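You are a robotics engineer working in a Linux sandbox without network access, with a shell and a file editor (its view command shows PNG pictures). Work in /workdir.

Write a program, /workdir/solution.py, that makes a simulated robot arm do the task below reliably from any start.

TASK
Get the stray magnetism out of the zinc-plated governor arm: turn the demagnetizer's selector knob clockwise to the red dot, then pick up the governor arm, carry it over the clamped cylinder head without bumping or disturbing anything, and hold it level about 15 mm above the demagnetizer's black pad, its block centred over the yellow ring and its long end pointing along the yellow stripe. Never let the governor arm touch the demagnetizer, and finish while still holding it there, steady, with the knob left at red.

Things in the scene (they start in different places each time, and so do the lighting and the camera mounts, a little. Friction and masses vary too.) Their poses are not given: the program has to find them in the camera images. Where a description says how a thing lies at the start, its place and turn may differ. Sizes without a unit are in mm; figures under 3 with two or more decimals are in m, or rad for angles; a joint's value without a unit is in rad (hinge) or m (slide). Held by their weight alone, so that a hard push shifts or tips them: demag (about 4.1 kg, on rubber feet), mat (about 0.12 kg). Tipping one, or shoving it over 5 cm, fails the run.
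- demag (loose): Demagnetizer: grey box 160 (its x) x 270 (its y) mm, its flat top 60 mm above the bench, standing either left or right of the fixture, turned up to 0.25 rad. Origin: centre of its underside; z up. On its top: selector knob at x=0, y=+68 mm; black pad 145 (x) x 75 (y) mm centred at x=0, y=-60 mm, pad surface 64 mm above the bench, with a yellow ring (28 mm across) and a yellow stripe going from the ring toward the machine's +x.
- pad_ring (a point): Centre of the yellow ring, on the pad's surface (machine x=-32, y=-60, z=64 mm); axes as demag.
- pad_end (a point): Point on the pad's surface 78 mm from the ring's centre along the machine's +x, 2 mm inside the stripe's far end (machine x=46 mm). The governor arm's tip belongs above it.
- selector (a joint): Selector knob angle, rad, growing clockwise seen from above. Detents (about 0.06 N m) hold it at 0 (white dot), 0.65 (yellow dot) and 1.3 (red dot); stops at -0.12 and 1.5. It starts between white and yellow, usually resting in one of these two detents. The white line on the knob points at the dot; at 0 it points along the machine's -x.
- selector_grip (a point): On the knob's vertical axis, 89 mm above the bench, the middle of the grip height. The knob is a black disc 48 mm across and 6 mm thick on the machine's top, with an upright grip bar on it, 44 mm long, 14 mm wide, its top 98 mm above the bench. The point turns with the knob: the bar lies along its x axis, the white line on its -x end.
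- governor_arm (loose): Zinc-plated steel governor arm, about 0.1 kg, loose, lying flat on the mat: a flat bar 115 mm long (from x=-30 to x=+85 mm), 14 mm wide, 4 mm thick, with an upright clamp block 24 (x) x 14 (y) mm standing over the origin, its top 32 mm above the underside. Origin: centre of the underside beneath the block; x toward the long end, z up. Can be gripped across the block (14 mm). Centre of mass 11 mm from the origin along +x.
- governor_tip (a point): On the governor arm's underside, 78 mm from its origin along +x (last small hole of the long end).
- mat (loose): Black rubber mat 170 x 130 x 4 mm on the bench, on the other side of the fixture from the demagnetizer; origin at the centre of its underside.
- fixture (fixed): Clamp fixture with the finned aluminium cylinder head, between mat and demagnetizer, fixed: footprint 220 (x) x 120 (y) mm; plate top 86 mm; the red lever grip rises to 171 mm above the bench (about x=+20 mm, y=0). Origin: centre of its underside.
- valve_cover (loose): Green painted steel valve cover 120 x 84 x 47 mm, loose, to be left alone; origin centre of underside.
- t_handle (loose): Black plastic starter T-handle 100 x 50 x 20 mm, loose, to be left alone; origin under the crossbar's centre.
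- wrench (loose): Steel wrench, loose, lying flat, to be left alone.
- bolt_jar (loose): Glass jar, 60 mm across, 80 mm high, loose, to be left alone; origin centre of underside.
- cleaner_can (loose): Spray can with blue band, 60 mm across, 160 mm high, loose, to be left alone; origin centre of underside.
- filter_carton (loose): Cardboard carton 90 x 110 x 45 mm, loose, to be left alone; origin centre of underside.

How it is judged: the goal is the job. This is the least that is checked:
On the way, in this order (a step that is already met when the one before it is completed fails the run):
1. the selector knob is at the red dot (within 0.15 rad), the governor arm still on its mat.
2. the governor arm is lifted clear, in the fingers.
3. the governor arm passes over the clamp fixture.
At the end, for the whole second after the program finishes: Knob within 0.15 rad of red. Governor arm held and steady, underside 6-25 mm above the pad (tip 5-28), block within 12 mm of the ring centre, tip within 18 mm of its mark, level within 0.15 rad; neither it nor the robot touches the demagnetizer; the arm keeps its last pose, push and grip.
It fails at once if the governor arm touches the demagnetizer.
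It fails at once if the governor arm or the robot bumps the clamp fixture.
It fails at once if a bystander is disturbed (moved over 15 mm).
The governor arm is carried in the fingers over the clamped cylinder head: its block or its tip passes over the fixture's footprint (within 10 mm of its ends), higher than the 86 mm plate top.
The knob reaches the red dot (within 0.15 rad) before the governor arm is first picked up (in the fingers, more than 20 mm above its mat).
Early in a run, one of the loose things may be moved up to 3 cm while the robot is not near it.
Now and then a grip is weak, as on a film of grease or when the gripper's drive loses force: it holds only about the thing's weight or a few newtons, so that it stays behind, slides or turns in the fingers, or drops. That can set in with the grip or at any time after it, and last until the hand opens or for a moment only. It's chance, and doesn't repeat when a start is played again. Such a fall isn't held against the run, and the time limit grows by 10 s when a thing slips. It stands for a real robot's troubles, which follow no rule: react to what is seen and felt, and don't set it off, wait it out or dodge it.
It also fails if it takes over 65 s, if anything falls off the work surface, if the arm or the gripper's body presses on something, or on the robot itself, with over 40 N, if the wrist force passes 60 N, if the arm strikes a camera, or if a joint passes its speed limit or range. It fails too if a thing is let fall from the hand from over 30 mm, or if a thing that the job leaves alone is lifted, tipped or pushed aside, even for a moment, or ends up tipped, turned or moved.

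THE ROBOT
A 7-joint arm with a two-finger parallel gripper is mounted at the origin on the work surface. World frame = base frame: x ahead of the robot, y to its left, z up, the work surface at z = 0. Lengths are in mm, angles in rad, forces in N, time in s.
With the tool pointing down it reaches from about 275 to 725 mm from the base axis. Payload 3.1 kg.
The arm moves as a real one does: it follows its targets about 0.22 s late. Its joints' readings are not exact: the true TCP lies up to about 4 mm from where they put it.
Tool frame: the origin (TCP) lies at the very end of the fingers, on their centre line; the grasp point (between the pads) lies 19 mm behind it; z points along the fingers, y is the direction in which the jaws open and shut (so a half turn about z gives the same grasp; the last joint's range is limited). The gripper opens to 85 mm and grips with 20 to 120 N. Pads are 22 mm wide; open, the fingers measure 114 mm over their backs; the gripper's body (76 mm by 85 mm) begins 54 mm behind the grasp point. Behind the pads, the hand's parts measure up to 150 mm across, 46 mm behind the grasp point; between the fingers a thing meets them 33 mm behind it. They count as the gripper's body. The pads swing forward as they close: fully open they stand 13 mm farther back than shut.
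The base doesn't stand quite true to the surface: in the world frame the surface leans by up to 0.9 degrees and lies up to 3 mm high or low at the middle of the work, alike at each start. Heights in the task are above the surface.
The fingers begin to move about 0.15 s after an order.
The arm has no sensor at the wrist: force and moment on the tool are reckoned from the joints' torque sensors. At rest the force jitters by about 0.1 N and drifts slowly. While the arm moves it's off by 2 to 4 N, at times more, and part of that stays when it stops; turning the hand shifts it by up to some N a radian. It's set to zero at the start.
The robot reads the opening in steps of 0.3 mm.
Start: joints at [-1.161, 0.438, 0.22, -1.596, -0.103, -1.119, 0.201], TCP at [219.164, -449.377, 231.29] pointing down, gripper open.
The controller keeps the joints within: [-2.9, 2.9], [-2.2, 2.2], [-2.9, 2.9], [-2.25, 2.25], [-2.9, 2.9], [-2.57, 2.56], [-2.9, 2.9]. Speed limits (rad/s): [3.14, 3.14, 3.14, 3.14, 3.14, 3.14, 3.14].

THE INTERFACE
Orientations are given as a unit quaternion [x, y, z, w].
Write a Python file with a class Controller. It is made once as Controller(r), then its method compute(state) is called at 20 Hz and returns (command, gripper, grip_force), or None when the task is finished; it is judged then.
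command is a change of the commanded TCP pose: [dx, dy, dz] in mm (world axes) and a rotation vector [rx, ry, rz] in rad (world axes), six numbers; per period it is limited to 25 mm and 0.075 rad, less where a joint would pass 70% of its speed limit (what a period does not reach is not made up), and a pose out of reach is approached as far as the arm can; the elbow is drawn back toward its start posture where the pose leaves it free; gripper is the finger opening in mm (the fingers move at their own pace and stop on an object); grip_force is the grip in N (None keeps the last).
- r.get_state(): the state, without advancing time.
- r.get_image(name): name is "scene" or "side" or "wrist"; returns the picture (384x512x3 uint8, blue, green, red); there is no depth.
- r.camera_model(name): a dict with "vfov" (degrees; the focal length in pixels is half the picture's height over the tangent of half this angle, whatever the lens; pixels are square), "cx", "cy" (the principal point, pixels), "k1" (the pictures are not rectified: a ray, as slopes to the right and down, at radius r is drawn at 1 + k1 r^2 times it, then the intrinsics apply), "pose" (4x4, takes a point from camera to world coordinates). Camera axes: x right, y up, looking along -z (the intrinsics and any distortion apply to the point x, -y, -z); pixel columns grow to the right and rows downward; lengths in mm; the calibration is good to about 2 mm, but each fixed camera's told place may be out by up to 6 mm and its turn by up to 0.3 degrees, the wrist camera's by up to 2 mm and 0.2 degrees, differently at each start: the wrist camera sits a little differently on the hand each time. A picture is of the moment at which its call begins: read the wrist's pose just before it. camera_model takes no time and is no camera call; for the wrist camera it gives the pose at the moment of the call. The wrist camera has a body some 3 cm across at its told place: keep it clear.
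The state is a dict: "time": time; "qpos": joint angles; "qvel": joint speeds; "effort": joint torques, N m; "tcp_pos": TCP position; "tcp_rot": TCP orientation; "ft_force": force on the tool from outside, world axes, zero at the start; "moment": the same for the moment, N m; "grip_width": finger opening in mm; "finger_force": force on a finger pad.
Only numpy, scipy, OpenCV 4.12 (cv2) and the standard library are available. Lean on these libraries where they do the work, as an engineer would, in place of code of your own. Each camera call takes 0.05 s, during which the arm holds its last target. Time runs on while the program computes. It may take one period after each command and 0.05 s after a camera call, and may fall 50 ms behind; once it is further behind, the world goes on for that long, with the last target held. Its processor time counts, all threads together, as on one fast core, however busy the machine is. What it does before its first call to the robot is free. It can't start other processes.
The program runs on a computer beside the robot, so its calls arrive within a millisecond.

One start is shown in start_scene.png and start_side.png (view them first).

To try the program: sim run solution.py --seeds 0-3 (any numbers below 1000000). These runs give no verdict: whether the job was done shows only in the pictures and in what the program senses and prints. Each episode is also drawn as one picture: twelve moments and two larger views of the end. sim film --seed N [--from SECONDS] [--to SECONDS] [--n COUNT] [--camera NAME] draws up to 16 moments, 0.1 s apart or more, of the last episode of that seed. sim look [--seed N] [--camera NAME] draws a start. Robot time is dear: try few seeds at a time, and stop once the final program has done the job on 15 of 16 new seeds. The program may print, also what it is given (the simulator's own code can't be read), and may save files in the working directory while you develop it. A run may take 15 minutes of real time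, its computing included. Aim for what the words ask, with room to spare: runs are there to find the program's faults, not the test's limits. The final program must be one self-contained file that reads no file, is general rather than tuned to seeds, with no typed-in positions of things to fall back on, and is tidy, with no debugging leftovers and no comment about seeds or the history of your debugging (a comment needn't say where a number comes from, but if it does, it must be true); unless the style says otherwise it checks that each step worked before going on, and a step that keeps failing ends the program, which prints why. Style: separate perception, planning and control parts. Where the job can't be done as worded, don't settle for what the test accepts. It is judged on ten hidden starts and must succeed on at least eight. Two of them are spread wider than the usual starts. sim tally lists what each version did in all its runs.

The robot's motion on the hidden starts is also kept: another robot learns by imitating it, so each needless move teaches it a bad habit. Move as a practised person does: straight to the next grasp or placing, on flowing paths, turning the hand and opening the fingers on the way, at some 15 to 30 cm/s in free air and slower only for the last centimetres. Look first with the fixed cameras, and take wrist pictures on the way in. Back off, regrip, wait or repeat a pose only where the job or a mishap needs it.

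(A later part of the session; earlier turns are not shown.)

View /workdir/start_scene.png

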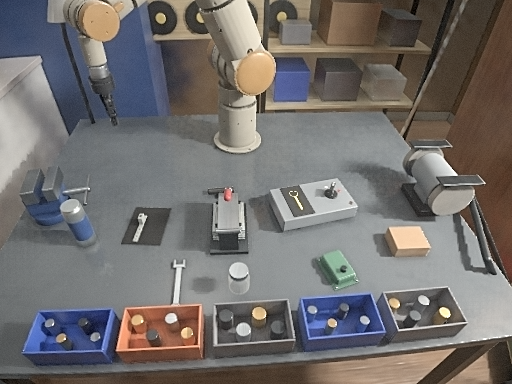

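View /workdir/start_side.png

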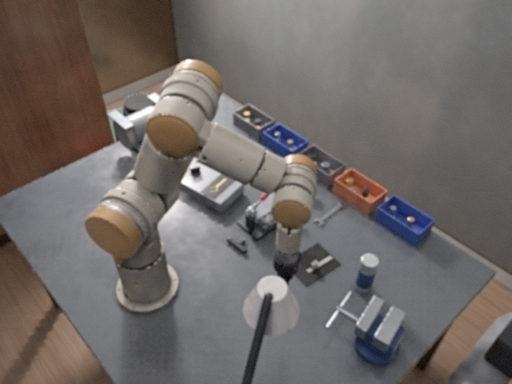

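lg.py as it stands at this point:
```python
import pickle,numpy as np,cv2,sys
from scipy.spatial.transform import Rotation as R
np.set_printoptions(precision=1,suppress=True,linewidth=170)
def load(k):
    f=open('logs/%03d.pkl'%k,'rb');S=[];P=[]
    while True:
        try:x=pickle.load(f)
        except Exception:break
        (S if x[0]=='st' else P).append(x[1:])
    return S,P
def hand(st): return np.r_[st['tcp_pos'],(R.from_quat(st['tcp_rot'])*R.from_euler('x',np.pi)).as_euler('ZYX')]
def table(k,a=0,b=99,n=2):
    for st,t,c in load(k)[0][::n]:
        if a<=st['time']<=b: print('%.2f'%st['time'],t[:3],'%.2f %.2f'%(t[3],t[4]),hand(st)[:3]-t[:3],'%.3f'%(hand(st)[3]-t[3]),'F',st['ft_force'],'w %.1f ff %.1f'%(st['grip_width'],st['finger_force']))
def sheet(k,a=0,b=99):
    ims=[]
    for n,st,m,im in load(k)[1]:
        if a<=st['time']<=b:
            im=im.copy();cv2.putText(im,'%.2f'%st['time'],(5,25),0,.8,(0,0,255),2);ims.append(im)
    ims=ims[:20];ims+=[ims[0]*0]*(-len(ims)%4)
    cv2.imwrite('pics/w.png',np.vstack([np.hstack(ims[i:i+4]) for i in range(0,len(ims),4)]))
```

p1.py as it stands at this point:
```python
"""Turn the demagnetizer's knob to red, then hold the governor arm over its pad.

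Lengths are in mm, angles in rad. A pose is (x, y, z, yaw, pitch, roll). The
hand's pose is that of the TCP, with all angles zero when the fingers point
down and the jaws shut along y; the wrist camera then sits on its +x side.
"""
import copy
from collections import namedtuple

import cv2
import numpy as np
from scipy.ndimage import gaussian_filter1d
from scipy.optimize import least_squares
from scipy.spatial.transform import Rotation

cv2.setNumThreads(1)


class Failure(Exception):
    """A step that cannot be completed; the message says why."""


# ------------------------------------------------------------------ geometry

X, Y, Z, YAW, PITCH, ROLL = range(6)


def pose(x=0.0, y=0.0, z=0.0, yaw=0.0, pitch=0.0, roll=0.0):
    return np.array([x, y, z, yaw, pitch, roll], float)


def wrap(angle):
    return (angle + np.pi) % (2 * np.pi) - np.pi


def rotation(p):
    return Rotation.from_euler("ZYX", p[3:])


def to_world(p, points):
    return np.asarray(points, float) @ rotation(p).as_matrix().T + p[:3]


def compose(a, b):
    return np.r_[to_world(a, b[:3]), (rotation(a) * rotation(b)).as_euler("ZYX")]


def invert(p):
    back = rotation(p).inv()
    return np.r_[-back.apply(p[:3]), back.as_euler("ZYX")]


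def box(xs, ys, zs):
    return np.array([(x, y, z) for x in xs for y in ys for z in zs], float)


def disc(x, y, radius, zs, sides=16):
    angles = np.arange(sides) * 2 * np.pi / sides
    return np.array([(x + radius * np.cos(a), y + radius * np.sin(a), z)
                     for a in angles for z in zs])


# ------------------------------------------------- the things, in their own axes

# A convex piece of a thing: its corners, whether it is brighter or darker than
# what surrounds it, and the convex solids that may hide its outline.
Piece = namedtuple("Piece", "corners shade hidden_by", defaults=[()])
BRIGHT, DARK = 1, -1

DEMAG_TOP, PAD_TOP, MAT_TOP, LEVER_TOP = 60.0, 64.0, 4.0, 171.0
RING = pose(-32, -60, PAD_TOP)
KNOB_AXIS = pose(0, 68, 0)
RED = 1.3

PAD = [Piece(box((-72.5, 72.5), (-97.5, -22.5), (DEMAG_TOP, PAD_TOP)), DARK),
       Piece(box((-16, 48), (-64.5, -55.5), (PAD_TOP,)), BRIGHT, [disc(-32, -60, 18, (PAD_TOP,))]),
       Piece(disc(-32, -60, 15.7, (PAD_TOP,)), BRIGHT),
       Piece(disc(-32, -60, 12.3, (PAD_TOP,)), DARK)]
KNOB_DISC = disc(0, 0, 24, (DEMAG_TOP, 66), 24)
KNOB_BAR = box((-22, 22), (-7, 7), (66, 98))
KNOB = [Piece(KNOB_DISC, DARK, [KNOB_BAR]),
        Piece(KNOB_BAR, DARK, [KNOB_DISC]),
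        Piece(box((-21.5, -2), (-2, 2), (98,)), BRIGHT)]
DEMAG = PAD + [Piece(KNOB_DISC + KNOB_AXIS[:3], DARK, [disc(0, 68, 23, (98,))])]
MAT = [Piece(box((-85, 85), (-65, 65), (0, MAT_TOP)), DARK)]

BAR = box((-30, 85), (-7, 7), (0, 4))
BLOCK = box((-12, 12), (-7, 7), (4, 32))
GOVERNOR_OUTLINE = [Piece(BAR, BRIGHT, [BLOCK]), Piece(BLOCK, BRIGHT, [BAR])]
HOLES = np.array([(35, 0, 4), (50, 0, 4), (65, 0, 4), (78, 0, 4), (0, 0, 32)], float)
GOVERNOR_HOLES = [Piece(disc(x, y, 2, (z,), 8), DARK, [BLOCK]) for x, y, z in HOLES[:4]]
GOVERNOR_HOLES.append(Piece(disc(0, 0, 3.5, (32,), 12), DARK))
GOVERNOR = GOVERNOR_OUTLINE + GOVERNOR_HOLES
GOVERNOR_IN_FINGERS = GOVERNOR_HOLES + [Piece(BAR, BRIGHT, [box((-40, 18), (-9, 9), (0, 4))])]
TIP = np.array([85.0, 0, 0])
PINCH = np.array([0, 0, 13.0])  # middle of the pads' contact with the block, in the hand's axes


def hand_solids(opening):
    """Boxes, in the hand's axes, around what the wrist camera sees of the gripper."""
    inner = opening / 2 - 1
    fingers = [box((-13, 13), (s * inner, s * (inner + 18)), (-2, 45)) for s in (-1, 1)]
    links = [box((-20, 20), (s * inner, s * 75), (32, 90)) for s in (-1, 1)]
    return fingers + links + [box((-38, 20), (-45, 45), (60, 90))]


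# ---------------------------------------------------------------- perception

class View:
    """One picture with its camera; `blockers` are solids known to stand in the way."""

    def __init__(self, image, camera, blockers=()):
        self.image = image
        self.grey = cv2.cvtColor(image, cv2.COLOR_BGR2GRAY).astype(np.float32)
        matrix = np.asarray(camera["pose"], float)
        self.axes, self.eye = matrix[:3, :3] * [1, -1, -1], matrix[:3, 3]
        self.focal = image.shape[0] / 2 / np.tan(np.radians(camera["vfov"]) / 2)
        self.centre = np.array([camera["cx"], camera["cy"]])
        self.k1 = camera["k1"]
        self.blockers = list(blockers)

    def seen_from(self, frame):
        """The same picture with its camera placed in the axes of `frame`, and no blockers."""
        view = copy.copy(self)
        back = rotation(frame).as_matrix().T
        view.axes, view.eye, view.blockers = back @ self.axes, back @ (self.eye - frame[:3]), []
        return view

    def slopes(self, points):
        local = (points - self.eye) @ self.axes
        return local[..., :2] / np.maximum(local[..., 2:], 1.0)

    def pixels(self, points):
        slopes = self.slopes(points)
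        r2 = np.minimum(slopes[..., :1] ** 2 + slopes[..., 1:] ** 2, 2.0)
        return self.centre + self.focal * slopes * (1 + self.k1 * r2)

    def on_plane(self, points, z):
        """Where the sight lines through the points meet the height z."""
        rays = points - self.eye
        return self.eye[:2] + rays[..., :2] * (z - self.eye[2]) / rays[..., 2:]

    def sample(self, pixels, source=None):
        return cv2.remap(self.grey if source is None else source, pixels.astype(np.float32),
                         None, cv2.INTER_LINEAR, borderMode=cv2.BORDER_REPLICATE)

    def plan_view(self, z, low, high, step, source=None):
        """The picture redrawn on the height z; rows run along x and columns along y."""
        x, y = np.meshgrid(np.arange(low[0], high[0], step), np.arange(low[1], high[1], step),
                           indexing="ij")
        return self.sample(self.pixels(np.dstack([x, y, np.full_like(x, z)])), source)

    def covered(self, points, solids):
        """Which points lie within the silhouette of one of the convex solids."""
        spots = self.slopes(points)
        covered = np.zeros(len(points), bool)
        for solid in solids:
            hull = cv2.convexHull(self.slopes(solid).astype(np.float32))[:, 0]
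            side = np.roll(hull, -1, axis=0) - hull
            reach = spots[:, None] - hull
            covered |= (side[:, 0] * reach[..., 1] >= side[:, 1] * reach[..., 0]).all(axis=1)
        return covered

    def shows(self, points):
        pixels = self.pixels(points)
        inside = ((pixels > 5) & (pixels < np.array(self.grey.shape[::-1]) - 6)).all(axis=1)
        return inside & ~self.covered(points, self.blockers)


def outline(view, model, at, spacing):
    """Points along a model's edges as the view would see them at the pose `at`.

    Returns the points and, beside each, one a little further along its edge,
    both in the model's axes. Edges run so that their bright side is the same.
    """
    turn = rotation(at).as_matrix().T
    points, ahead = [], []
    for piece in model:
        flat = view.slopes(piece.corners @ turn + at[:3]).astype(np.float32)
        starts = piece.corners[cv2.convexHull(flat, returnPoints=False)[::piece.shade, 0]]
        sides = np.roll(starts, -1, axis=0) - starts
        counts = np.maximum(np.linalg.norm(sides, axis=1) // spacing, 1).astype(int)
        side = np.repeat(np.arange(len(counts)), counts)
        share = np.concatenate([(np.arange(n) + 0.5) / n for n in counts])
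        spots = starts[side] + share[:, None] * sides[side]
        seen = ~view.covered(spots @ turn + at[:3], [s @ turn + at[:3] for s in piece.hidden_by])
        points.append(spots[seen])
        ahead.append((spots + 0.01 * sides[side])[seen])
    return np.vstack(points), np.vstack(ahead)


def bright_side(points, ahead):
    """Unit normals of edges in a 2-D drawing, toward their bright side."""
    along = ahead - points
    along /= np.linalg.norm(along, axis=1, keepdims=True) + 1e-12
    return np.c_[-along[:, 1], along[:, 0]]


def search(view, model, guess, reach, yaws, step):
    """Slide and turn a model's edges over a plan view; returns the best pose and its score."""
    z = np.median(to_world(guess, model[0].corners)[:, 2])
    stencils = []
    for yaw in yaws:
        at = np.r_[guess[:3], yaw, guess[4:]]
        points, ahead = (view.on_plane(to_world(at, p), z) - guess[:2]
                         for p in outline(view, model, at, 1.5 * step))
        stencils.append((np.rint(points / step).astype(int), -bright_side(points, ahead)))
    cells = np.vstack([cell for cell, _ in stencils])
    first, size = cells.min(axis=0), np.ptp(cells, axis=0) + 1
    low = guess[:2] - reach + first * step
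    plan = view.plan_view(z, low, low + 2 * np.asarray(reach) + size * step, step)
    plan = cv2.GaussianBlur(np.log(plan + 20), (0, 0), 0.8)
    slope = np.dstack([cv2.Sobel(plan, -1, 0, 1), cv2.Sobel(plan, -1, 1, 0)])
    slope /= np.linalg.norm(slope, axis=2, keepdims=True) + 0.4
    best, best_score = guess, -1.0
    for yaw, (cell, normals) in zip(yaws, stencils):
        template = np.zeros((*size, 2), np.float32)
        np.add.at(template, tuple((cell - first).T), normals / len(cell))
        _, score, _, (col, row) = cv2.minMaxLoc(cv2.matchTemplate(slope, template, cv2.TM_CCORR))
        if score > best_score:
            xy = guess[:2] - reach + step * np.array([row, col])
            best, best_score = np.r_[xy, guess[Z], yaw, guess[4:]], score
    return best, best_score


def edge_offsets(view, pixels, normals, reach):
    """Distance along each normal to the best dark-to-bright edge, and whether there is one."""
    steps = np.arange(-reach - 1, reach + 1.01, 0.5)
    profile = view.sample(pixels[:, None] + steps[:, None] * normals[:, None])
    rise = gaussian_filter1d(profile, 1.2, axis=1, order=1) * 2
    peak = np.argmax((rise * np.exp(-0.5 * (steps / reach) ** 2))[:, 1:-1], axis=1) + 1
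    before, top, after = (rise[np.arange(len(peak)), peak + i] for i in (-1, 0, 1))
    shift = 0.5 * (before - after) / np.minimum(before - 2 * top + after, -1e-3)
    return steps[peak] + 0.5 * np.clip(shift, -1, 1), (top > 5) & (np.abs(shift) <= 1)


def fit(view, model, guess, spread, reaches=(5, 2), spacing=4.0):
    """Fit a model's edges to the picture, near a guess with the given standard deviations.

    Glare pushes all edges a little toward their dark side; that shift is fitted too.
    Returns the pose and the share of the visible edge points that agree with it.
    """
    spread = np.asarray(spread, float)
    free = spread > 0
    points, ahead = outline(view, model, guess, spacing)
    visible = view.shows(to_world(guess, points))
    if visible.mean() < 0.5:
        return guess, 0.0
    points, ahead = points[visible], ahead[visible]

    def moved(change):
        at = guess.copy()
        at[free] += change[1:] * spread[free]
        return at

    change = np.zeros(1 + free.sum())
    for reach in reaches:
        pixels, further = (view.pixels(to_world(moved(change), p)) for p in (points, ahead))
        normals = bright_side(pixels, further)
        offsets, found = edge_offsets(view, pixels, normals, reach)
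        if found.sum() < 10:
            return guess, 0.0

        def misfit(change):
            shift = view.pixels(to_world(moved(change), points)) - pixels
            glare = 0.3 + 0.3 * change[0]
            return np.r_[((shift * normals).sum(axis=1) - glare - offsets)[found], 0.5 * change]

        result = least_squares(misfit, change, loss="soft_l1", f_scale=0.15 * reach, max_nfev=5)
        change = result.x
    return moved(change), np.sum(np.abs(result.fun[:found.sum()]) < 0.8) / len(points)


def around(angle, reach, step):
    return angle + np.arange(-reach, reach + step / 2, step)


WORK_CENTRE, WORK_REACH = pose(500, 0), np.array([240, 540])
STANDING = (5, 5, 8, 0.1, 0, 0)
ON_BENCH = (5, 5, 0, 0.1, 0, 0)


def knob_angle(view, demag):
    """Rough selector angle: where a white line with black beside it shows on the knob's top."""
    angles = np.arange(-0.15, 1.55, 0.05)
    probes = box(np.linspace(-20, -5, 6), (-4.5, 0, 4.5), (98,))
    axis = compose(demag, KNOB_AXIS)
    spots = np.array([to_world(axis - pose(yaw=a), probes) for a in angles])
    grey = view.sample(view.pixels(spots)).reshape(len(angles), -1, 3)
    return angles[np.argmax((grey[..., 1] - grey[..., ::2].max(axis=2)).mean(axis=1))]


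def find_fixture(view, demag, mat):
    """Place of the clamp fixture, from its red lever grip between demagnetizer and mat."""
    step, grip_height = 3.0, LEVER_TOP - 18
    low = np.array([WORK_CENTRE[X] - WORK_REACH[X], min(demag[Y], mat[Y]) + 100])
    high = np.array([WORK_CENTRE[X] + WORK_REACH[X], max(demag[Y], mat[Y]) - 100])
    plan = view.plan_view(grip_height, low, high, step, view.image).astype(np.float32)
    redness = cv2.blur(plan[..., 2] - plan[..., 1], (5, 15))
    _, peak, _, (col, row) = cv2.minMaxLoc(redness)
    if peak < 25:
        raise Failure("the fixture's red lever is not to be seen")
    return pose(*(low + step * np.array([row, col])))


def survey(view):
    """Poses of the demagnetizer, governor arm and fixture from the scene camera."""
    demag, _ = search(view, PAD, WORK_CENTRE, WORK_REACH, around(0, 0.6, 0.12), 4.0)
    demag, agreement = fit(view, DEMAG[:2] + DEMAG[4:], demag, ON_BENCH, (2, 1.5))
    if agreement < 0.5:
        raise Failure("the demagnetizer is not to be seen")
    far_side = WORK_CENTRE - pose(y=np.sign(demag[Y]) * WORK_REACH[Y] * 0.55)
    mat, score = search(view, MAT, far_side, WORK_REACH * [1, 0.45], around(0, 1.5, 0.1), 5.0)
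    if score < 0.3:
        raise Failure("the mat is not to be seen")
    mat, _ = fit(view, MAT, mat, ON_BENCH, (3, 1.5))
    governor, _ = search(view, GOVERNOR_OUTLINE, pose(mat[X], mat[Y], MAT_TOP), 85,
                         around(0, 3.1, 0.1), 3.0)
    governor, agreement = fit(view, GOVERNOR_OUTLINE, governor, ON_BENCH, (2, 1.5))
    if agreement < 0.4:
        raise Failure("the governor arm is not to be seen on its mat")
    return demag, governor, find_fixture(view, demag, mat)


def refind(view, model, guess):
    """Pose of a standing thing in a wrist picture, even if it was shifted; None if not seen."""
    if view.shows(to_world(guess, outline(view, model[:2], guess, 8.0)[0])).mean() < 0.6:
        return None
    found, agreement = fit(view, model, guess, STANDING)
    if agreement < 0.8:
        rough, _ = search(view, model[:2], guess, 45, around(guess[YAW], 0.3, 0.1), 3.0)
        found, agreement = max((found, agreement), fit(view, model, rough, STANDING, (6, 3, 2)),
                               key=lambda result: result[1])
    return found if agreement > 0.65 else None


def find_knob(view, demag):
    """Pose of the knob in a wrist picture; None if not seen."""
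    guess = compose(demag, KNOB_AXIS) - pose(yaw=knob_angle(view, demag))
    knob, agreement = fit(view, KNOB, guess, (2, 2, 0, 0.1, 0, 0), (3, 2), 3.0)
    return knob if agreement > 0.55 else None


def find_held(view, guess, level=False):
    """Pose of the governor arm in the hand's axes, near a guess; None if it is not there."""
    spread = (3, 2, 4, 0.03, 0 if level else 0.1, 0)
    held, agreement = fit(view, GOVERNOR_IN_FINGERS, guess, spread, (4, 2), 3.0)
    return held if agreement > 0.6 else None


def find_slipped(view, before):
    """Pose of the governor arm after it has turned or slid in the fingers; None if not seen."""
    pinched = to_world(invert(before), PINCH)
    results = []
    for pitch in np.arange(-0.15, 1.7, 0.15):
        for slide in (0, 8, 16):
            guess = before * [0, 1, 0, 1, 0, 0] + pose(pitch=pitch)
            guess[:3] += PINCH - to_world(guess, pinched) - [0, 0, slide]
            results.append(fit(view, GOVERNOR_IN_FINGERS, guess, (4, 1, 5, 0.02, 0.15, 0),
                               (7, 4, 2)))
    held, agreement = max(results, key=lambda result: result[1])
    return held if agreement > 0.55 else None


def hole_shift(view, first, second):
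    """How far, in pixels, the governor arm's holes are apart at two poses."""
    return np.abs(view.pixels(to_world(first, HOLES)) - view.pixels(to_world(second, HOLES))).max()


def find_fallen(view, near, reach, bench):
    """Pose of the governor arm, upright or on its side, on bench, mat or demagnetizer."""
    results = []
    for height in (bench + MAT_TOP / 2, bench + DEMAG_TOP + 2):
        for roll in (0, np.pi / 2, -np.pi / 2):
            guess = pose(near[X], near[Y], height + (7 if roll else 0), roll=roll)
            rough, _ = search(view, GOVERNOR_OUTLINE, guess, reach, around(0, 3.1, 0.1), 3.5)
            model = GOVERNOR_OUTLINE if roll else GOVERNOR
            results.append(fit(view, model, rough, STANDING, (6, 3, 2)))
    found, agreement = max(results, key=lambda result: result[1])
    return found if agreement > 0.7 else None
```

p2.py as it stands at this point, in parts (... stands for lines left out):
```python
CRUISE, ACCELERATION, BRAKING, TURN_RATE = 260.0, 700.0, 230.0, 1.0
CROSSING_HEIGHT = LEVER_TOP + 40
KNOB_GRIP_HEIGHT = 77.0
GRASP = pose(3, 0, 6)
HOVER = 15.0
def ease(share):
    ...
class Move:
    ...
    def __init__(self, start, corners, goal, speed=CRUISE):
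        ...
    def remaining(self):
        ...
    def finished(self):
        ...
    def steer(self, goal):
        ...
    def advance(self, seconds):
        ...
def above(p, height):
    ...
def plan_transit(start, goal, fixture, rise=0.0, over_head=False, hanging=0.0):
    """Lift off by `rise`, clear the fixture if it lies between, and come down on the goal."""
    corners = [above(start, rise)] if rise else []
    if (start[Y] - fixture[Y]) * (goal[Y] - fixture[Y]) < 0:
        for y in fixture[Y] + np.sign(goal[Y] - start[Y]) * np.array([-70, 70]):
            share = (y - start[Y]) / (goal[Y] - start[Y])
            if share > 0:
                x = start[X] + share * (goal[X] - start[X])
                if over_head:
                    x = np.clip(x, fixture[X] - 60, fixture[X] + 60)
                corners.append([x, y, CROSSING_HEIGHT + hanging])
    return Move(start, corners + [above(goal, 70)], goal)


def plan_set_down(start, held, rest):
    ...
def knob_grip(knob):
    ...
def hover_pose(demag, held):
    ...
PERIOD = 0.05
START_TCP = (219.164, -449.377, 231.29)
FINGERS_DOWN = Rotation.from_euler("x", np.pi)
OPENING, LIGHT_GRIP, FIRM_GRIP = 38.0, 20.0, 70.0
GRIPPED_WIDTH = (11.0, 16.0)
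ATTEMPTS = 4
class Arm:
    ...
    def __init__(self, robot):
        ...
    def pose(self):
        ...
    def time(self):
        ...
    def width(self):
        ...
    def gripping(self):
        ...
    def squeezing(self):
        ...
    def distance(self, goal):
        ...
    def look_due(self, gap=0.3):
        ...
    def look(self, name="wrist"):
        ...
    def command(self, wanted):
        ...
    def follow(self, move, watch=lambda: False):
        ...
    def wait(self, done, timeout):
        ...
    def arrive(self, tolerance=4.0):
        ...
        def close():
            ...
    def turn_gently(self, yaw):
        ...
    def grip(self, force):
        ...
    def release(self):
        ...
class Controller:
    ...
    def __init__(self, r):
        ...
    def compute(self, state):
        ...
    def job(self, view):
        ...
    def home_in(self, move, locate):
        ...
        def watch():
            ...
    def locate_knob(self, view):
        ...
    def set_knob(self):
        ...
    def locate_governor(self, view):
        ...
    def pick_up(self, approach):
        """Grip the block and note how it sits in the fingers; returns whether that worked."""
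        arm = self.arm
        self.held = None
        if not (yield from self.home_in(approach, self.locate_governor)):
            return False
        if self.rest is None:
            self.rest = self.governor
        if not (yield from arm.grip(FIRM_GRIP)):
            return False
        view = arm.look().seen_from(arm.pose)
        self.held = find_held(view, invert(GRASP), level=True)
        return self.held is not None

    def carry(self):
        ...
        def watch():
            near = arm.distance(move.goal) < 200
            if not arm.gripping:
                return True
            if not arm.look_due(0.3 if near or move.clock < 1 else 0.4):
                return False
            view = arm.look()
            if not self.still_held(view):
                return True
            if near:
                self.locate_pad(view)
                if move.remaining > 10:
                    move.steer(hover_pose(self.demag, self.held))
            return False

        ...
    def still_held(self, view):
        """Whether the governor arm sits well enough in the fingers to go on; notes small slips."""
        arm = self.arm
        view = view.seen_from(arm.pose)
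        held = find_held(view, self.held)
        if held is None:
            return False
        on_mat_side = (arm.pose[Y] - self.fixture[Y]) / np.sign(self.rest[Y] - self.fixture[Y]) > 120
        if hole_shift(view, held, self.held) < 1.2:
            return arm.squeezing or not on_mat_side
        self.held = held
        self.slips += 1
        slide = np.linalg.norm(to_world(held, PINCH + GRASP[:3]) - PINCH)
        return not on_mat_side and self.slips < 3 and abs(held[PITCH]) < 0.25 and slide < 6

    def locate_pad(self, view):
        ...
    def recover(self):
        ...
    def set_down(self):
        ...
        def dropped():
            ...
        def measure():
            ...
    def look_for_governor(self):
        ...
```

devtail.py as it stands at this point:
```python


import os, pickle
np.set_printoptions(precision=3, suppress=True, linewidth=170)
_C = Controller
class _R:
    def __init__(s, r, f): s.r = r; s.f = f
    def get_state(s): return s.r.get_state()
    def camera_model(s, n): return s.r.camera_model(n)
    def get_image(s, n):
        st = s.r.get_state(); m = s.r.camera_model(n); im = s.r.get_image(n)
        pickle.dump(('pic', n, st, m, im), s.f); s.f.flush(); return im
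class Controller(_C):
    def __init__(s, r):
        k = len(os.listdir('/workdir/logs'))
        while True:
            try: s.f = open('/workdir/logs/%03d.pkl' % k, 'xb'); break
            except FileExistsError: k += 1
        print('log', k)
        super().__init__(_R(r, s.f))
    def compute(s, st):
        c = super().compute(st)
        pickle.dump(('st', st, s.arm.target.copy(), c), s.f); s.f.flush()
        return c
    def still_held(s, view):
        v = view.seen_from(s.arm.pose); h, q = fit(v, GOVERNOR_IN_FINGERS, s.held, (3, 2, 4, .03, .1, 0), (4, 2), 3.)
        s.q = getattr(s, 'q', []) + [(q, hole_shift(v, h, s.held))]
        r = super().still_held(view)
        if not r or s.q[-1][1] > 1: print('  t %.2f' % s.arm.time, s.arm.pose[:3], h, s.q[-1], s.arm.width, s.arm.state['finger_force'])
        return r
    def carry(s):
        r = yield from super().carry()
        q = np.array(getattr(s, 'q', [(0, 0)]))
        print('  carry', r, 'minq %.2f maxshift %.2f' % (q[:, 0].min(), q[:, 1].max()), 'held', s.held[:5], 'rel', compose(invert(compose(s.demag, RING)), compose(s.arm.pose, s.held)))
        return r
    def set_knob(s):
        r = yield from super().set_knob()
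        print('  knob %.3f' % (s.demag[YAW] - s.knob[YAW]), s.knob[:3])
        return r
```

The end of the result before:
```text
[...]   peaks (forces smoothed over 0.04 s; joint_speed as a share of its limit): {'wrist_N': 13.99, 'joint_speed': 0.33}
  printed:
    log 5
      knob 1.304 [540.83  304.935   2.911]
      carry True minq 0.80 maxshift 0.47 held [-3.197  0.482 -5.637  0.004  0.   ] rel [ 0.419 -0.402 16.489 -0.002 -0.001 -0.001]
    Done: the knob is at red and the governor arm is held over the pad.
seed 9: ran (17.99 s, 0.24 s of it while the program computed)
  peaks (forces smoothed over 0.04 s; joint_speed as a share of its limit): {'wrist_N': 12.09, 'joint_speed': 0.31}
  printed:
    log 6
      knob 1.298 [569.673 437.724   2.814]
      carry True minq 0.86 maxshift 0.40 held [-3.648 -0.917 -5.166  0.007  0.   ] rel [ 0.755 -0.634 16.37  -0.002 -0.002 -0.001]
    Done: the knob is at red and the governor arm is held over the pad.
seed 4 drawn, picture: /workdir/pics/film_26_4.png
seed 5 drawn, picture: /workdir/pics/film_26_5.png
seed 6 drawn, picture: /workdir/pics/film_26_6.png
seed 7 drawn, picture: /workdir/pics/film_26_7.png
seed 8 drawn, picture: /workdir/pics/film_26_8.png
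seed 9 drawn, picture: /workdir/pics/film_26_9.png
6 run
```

```bash
cd /workdir; python3 -c "
from lg import *
table(3,12,99,3);sheet(3,10)"
```

View /workdir/pics/w.png

```text
12.03 [ 507.9 -144.3  158.7] -0.23 0.00 [ -6.9 -57.4 -33.1] -0.003 F [ 0.1 -1.5 -0.3] w 12.5 ff 68.5
12.18 [ 515.  -108.2  181.6] -0.23 0.00 [-10.1 -64.6 -37.4] -0.006 F [-0.5 -3.5 -2.6] w 12.5 ff 68.5
12.32 [521.5 -71.1 203. ] -0.23 0.00 [-11.7 -64.8 -37.4] -0.004 F [-1.4 -3.1 -1.7] w 12.5 ff 68.5
12.53 [524.  -24.6 210.9] -0.23 0.00 [ -5.9 -70.7 -19.6] -0.005 F [-2.2 -4.4 -1.2] w 12.5 ff 68.5
12.68 [524.   14.4 211. ] -0.23 0.00 [ -1.  -72.1  -6.1] -0.006 F [ 0.4 -3.8 -0.5] w 12.5 ff 68.5
12.88 [522.1  66.3 210. ] -0.23 0.00 [  2.8 -71.8   0.8] -0.002 F [ 0.6 -0.5 -0.6] w 12.5 ff 68.5
13.03 [508.1 101.7 203. ] -0.23 0.00 [ 15.5 -70.2   7.8] -0.008 F [-0.3 -2.7 -2.1] w 12.5 ff 68.5
13.22 [483.3 140.5 190.5] -0.23 0.00 [ 30.8 -53.9  16.7] -0.003 F [ 0.6 -2.  -0.5] w 12.5 ff 68.5
13.38 [460.5 175.5 179.1] -0.23 0.00 [ 39.4 -58.9  20.8] -0.004 F [ 0.5 -3.4 -1.9] w 12.5 ff 68.5
13.57 [433.2 217.5 165.1] -0.23 0.00 [ 39.3 -56.3  21.5] 0.003 F [-0.5 -0.8 -1. ] w 12.5 ff 68.5
13.72 [415.7 244.4 139.7] -0.23 0.00 [ 37.7 -52.7  37. ] -0.003 F [ 0.1 -3.5 -1.9] w 12.5 ff 68.5
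13.93 [414.2 246.7 107.9] -0.23 0.00 [ 15.2 -13.6  53.7] 0.000 F [-0.9 -2.   2.4] w 12.5 ff 68.5
14.12 [414.2 246.8  93.2] -0.23 0.00 [ 4.1 -0.1 32. ] 0.000 F [-1.  -1.4 -1.2] w 12.5 ff 68.5
14.28 [414.2 246.8  87.1] -0.23 0.00 [ 3.3  2.1 21.6] -0.001 F [ 0.9 -1.1 -0.7] w 12.5 ff 68.5
14.47 [414.2 246.8  85.8] -0.23 0.00 [0.7 0.3 6.3] -0.002 F [-0.9 -2.5 -1.2] w 12.5 ff 68.5
14.62 [414.2 246.8  85.8] -0.23 0.00 [0.7 0.2 2.4] -0.002 F [-0.8 -1.  -1.1] w 12.5 ff 68.5
```

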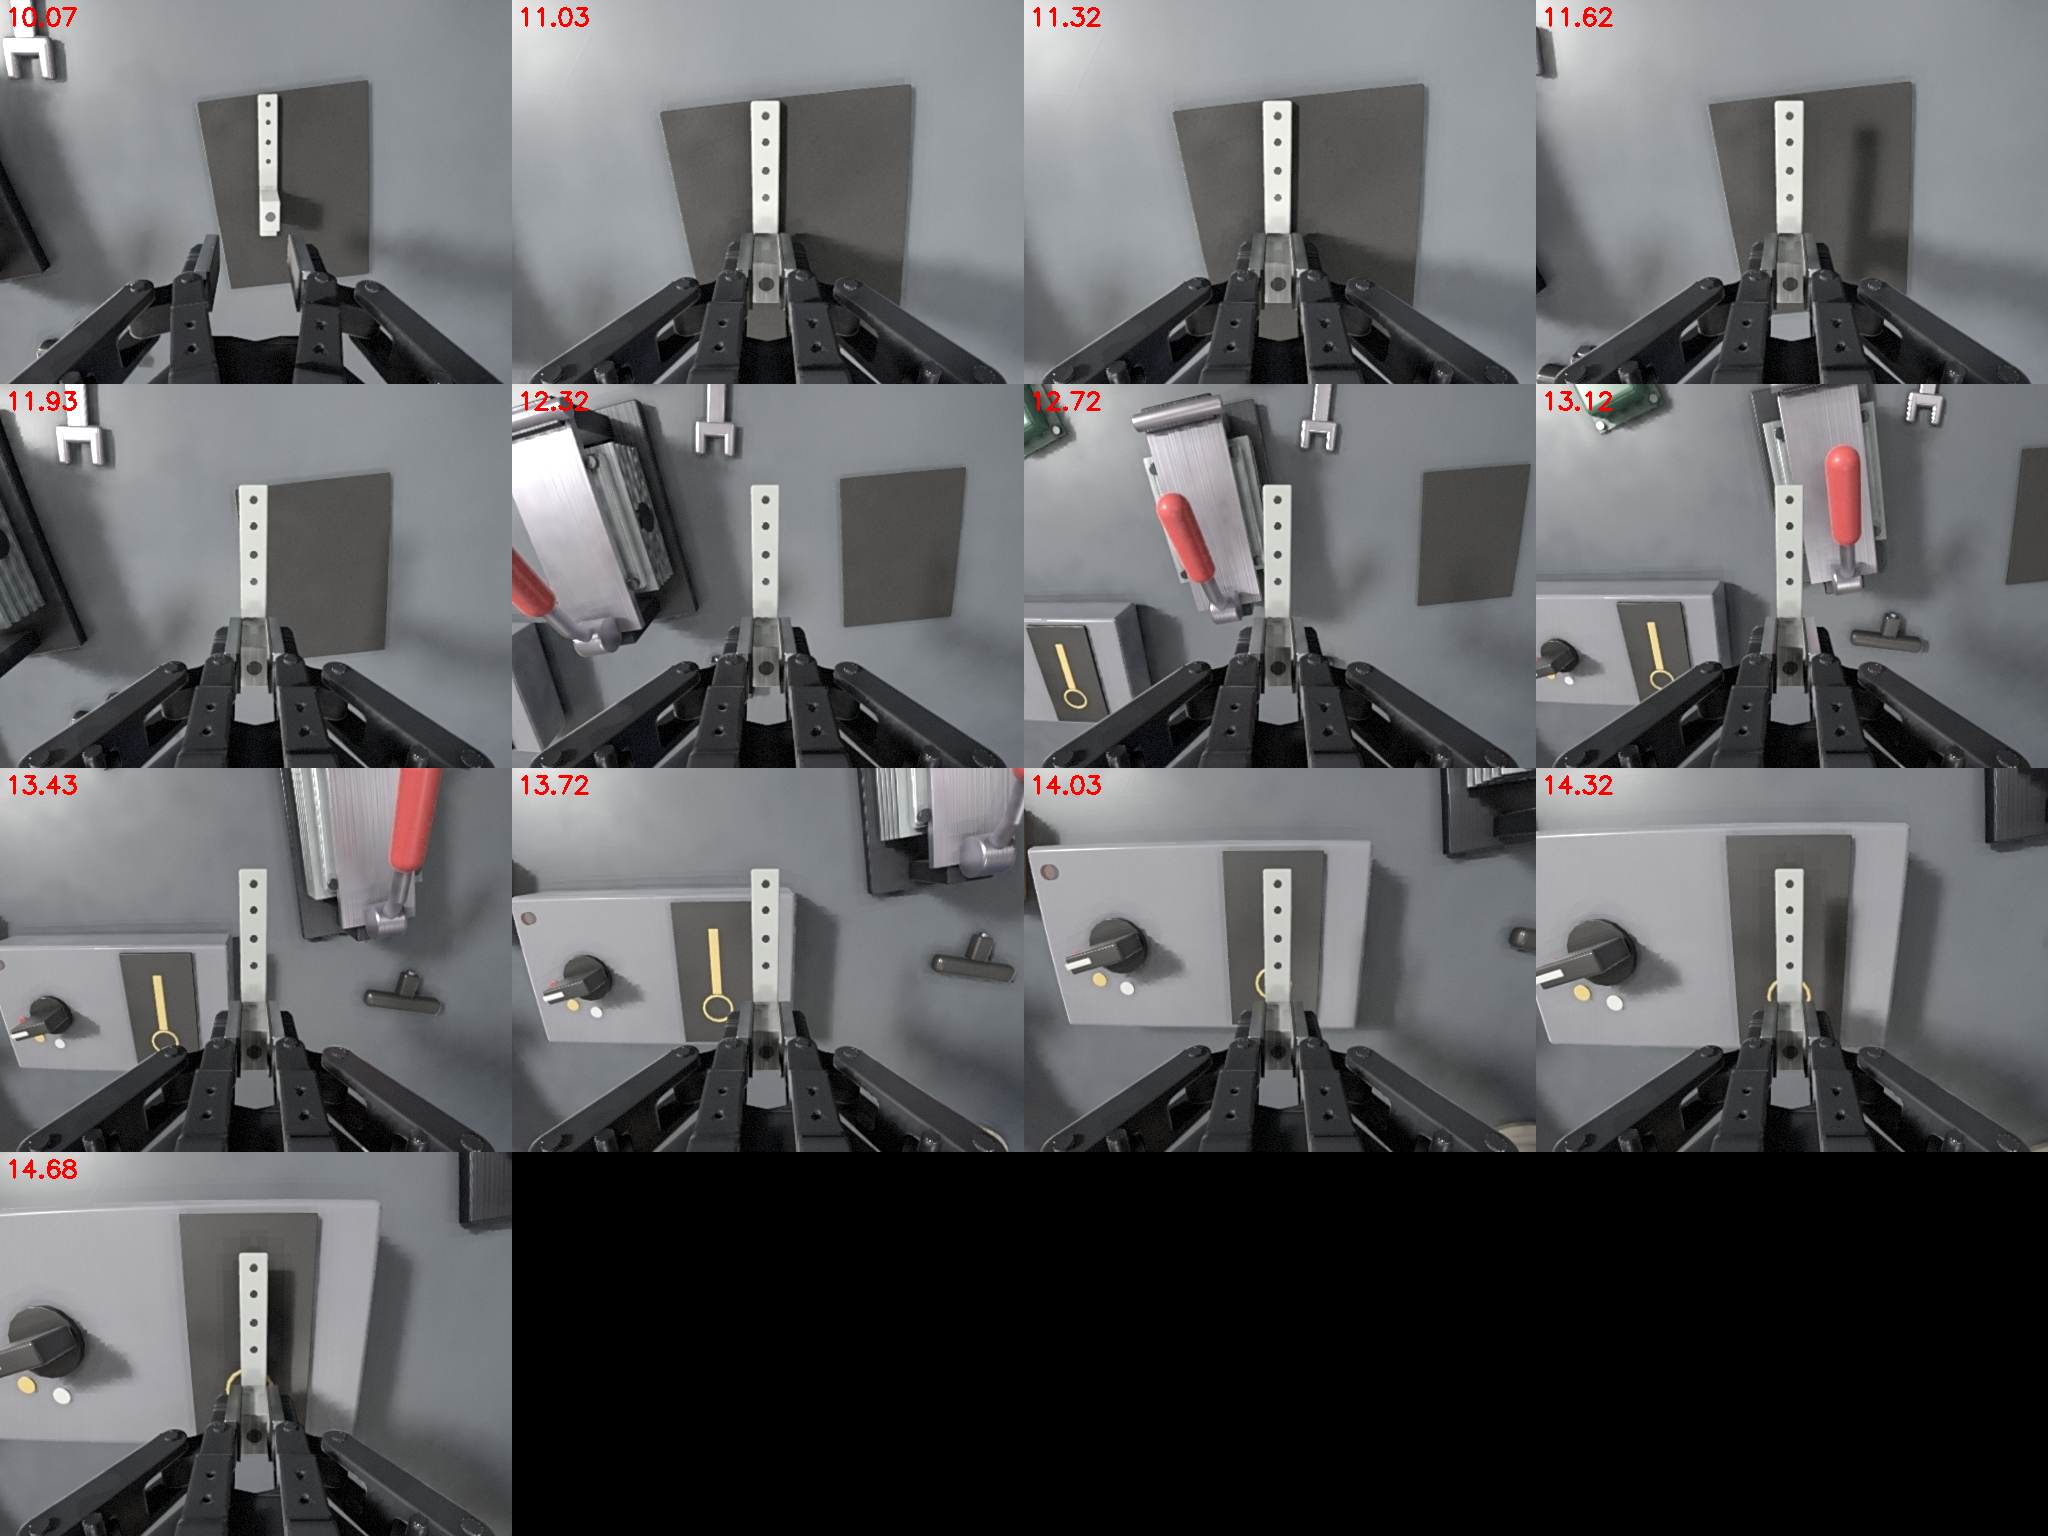

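```bash
cd /workdir; python3 - <<'E'
s=open('p1.py').read()
s=s.replace("if visible.mean() < 0.5:","if visible.mean() < 0.3:")
s=s.replace("outline(view, model[:2], guess, 8.0)[0])).mean() < 0.6","outline(view, model[:1], guess, 8.0)[0])).mean() < 0.55")
s=s.replace('''def hole_shift(view, first, second):
    """How far, in pixels, the governor arm's holes are apart at two poses."""
    return np.abs(view.pixels(to_world(first, HOLES)) - view.pixels(to_world(second, HOLES))).max()
''','''def find_holes(view, held):
    """Pixels of the held governor arm's holes, which tell of the least slip; None if not seen."""
    at, agreement = fit(view, GOVERNOR_HOLES, held, (3, 2, 4, 0.03, 0.1, 0), (3, 2, 1.5))
    return view.pixels(to_world(at, HOLES)) if agreement > 0.55 else None
''')
open('p1.py','w').write(s)
s=open('p2.py').read()
a=s.index("    if (start[Y] - fixture[Y]) * (goal[Y]");b=s.index("    return Move(start, corners + [above(goal, 70)]")
s=s[:a]+'''    if (start[Y] - fixture[Y]) * (goal[Y] - fixture[Y]) < 0:
        share = (fixture[Y] - start[Y]) / (goal[Y] - start[Y])
        crossing = start[:2] + share * (goal - start)[:2]
        if over_head:
            crossing[X] = np.clip(crossing[X], fixture[X] - 70, fixture[X] + 45)
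        for end in (start, goal):
            share = min(70 / abs(end[Y] - fixture[Y]), 1)
            corners.append([*(crossing + share * (end[:2] - crossing)), CROSSING_HEIGHT + hanging])
'''+s[b:]
s=s.replace('''        self.held = find_held(view, invert(GRASP), level=True)
        return self.held is not None
''','''        self.held = find_held(view, invert(GRASP), level=True)
        self.holes = None if self.held is None else find_holes(view, self.held)
        return self.holes is not None
''')
s=s.replace('''        held = find_held(view, self.held)
        if held is None:
            return False
        on_mat''','''        holes = find_holes(view, self.held)
        on_mat''')
s=s.replace('''        if hole_shift(view, held, self.held) < 1.2:
            return arm.squeezing or not on_mat_side
        self.held = held
''','''        if holes is not None and np.abs(holes - self.holes).max() < 1.2:
            return arm.squeezing or not on_mat_side
        held = find_held(view, self.held)
        if held is None or holes is None:
            return False
        self.held, self.holes = held, holes
''')
s=s.replace("near = arm.distance(move.goal) < 200","near = arm.distance(move.goal) < 250")
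open('p2.py','w').write(s)
s=open('devtail.py').read()
s=s.replace("h, q = fit(v, GOVERNOR_IN_FINGERS, s.held, (3, 2, 4, .03, .1, 0), (4, 2), 3.)","h, q = fit(v, GOVERNOR_HOLES, s.held, (3, 2, 4, .03, .1, 0), (3, 2, 1.5))")
s=s.replace("hole_shift(v, h, s.held)","np.abs(v.pixels(to_world(h, HOLES)) - s.holes).max()")
s=s.replace("        c = super().compute(st)\n","""        c = super().compute(st)
        if INJECT and c and getattr(s, 't0', None) and not getattr(s, 'over', 0):
            t = st['time'] - s.t0
            if c[1] > 20 or t > INJECT[0] + INJECT[1]: s.over = 1
            elif t >= INJECT[0]: c = (c[0], INJECT[2], c[2])
""")
s=s.replace("    def carry(s):\n","    def carry(s):\n        s.t0 = s.arm.time\n")
s+='''    def set_down(s):
        yield from super().set_down()
        print('  set down %.2f' % s.arm.time, s.held, s.arm.pose, s.arm.width)
    def look_for_governor(s):
        r = yield from super().look_for_governor()
        print('  found %.2f' % s.arm.time, r)
        return r
'''
open('devtail.py','w').write(s)
E
cat > mk.sh <<'E'
cat p1.py p2.py > solution.py; (cat solution.py; echo "INJECT = ${1:-None}"; cat devtail.py) > dev.py
E
sh mk.sh "(1.0, 99, 13.7)"; sim run dev.py --seeds 5;  python3 -c "
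from lg import *
table(7,11,16,2);sheet(7,11)"
```

```text
seed 5: ran (30.87 s, 0.52 s of it while the program computed)
  peaks (forces smoothed over 0.04 s; joint_speed as a share of its limit): {'wrist_N': 12.04, 'joint_speed': 0.38}
  printed:
    log 7
    The knob is not at red: turning it again.
      knob 1.300 [470.544 365.224   0.814]
      t 20.08 [ 501.363 -135.087  167.973] [-3.675 -0.677 -3.231  0.004  0.092 -0.   ] (np.float64(0.9772727272727273), np.float64(0.2359456488149192)) 13.629999999999999 12.486757189035416
      carry False minq 0.95 maxshift 0.26 held [-3.167 -0.644 -6.207  0.004  0.   ] rel [ 170.68  -352.646   96.936   -0.008   -0.006   -0.001]
    The grip failed at 20.1 s: taking the governor arm again.
      set down 23.57 [-3.081 -0.602 -7.312  0.005 -0.017  0.   ] [ 485.107 -262.69    20.254   -0.238    0.       0.   ] 13.629999999999999
      found 24.67 [ 481.708 -262.668    6.922   -0.224    0.       0.   ]
      carry True minq 0.95 maxshift 0.34 held [-2.915 -0.596 -5.928  0.003  0.   ] rel [ 0.46  -0.462 18.118 -0.001 -0.001  0.001]
    Done: the knob is at red and the governor arm is held over the pad.
seed 5 drawn, picture: /workdir/pics/film_27_5.png
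1 run
11.08 [473.8 366.2  80.8] -0.23 0.00 [-0.   0.   1.7] -0.001 F [ 1.  -1.7  1.2] w 38.0 ff 0.0
11.18 [473.8 366.2  80.4] -0.23 0.00 [0.  0.  1.4] -0.001 F [ 1.  -1.7  0.6] w 38.0 ff 0.0
11.28 [473.8 366.2  80.2] -0.23 0.00 [-0. -0.  1.] -0.001 F [ 1.1 -1.8  0.9] w 38.0 ff 0.0
11.38 [473.8 366.2  79.9] -0.23 0.00 [-0.1  0.   0.8] -0.001 F [ 1.3 -1.7  0.4] w 38.0 ff 0.0
11.48 [473.8 366.2  79.7] -0.23 0.00 [-0.   0.   0.7] -0.001 F [ 1.2 -1.5  0.5] w 38.0 ff 0.0
11.58 [473.8 366.2  79.4] -0.23 0.00 [-0.   0.   0.7] -0.001 F [ 1.3 -1.4  0.4] w 38.0 ff 0.0
11.68 [473.8 366.2  79.1] -0.23 0.00 [-0.   0.   0.7] -0.001 F [ 1.2 -1.4  0.7] w 38.0 ff 0.0
11.78 [473.8 366.2  78.9] -0.23 0.00 [ 0.  -0.   0.7] -0.001 F [ 0.4 -1.5  0.6] w 38.0 ff 0.0
11.88 [473.8 366.2  78.6] -0.23 0.00 [-0.   0.1  0.7] -0.001 F [ 0.4 -1.6  0.5] w 38.0 ff 0.0
11.98 [473.8 366.2  78.6] -0.23 0.00 [-0.1  0.   0.4] -0.001 F [ 0.4 -1.3  0.7] w 38.0 ff 0.0
12.08 [473.8 366.2  78.6] -0.23 0.00 [-0.  -0.   0.2] -0.001 F [ 0.6 -1.3  0.4] w 38.0 ff 0.0
12.18 [473.8 366.2  78.6] -0.23 0.00 [-0.   0.   0.1] -0.001 F [ 0.6 -1.5  0.4] w 32.2 ff 0.0
12.28 [473.8 366.2  78.6] -0.23 0.00 [-0.  0.  0.] -0.001 F [ 0.6 -1.6  0.3] w 17.1 ff 0.0
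12.38 [473.8 366.2  78.6] -0.25 0.00 [0.4 1.1 0.2] 0.017 F [0.8 1.8 1.3] w 13.3 ff 24.4
12.48 [473.8 366.2  78.6] -0.27 0.00 [0.4 1.  0.2] 0.038 F [ 1.2  2.3 -0.1] w 13.3 ff 24.2
12.58 [473.8 366.3  78.6] -0.32 0.00 [0.4 1.  0.2] 0.071 F [0.3 1.9 0.9] w 13.3 ff 24.2
12.68 [473.8 366.3  78.6] -0.38 0.00 [0.4 0.9 0.2] 0.109 F [-0.1  1.   2.4] w 13.3 ff 24.4
12.78 [473.8 366.3  78.6] -0.45 0.00 [0.4 0.8 0.1] 0.145 F [-1.9  1.8  4.9] w 13.3 ff 24.6
12.88 [473.8 366.3  78.7] -0.53 0.00 [0.4 0.6 0.1] 0.177 F [-1.8  0.8  5.5] w 13.3 ff 24.8
12.98 [473.8 366.3  78.8] -0.62 0.00 [0.3 0.5 0. ] 0.203 F [-1.9 -0.5  7.1] w 13.3 ff 25.0
13.08 [473.7 366.3  78.9] -0.71 0.00 [ 0.3  0.3 -0.1] 0.224 F [-3.1 -1.5  7.5] w 13.3 ff 25.2
13.18 [473.7 366.3  79. ] -0.81 0.00 [ 0.2  0.  -0.2] 0.239 F [-3.1 -2.7  6.8] w 13.3 ff 25.2
13.28 [473.7 366.3  79.1] -0.91 0.00 [ 0.1 -0.2 -0.3] 0.249 F [-2.4 -3.9  7.1] w 13.3 ff 25.2
13.38 [473.7 366.3  79.2] -1.01 0.00 [-0.1 -0.4 -0.4] 0.253 F [-3.1 -3.6  6.9] w 13.3 ff 25.2
13.48 [473.6 366.3  79.3] -1.11 0.00 [-0.2 -0.6 -0.4] 0.252 F [-3.8 -4.   6.7] w 13.3 ff 25.3
13.58 [473.5 366.3  79.4] -1.20 0.00 [-0.4 -0.7 -0.5] 0.246 F [-4.  -3.3  7.9] w 13.3 ff 25.3
13.68 [473.5 366.3  79.5] -1.28 0.00 [-0.6 -0.9 -0.6] 0.234 F [-4.1 -4.8  8.4] w 13.3 ff 25.3
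13.78 [473.4 366.2  79.7] -1.36 0.00 [-0.8 -1.  -0.7] 0.216 F [-2.9 -3.7  7.6] w 13.3 ff 25.3
13.88 [473.4 366.2  79.8] -1.42 0.00 [-0.9 -1.  -0.8] 0.191 F [-3.7 -5.1  8.7] w 13.3 ff 25.2
13.98 [473.3 366.2  79.9] -1.45 0.00 [-1.1 -1.1 -1. ] 0.148 F [-4.8 -4.9  9.9] w 13.3 ff 25.2
14.08 [473.2 366.1  80.1] -1.48 0.00 [-1.2 -1.  -1.1] 0.111 F [-4.5 -5.6  8. ] w 13.3 ff 25.1
14.18 [473.2 366.1  80.2] -1.51 0.00 [-1.3 -1.1 -1.2] 0.091 F [-4.6 -4.1  6.5] w 13.3 ff 24.9
14.28 [473.1 366.1  80.3] -1.52 0.00 [-1.4 -1.1 -1.2] 0.061 F [-3.5 -4.   4.4] w 13.3 ff 24.8
14.38 [473.  366.1  80.3] -1.52 0.00 [-1.4 -1.  -1.2] 0.031 F [-4.7 -3.9  4.2] w 13.3 ff 24.8
14.48 [473.  366.1  80.3] -1.52 0.00 [-1.5 -1.1 -1.3] 0.012 F [-5.  -4.3  4.3] w 13.3 ff 24.8
14.58 [473.  366.1  80.3] -1.52 0.00 [-1.5 -1.  -1.3] 0.003 F [-4.9 -8.7  7.7] w 13.3 ff 25.2
14.68 [473.  366.   83.8] -1.52 0.00 [-2.   2.8 -5.4] 0.003 F [ 0.3 -1.4 -0. ] w 26.7 ff 0.0
14.78 [473.  365.9  94.3] -1.52 0.00 [ -2.8   1.8 -17. ] 0.002 F [ 0.6 -2.   0.2] w 38.0 ff 0.0
14.88 [473.1 364.8 111.7] -1.52 0.00 [ -1.1   2.6 -30.8] -0.000 F [1.4 0.3 1. ] w 38.0 ff 0.0
14.98 [473.2 354.7 133.1] -1.51 0.00 [ -1.3  11.2 -43.4] -0.009 F [ 0.1 -1.   0.3] w 38.0 ff 0.0
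15.13 [473.5 331.3 144.1] -1.49 0.00 [ -1.9  30.6 -31.7] -0.024 F [-0.4 -1.3 -0.4] w 38.0 ff 0.0
15.23 [473.9 306.3 151. ] -1.47 0.00 [  1.7  50.6 -22.2] -0.042 F [-0.3  1.4  1. ] w 38.0 ff 0.0
15.33 [474.3 281.1 157.6] -1.44 0.00 [  2.7  59.6 -17.8] -0.060 F [ 2.7  0.1 -1.4] w 38.0 ff 0.0
15.43 [474.6 256.  164.2] -1.40 0.00 [  0.9  63.1 -16.1] -0.079 F [ 2.3  0.6 -0.5] w 38.0 ff 0.0
15.53 [475.  230.8 170.8] -1.35 0.00 [  0.2  64.7 -15.1] -0.096 F [ 2.1 -0.7  0.1] w 38.0 ff 0.0
15.63 [475.4 205.7 177.4] -1.30 0.00 [  0.5  65.1 -14.5] -0.113 F [ 0.6 -0.7 -0.3] w 38.0 ff 0.0
15.73 [475.7 180.6 184. ] -1.24 0.00 [  0.8  64.6 -14.2] -0.129 F [ 0.6  0.1 -0.3] w 38.0 ff 0.0
15.83 [476.1 155.4 190.6] -1.18 0.00 [  1.2  63.1 -13.8] -0.143 F [0.8 1.3 0.2] w 38.0 ff 0.0
15.93 [476.5 130.3 197.2] -1.12 0.00 [  1.4  62.4 -13.6] -0.155 F [-0.4 -0.4 -0.2] w 38.0 ff 0.0
```

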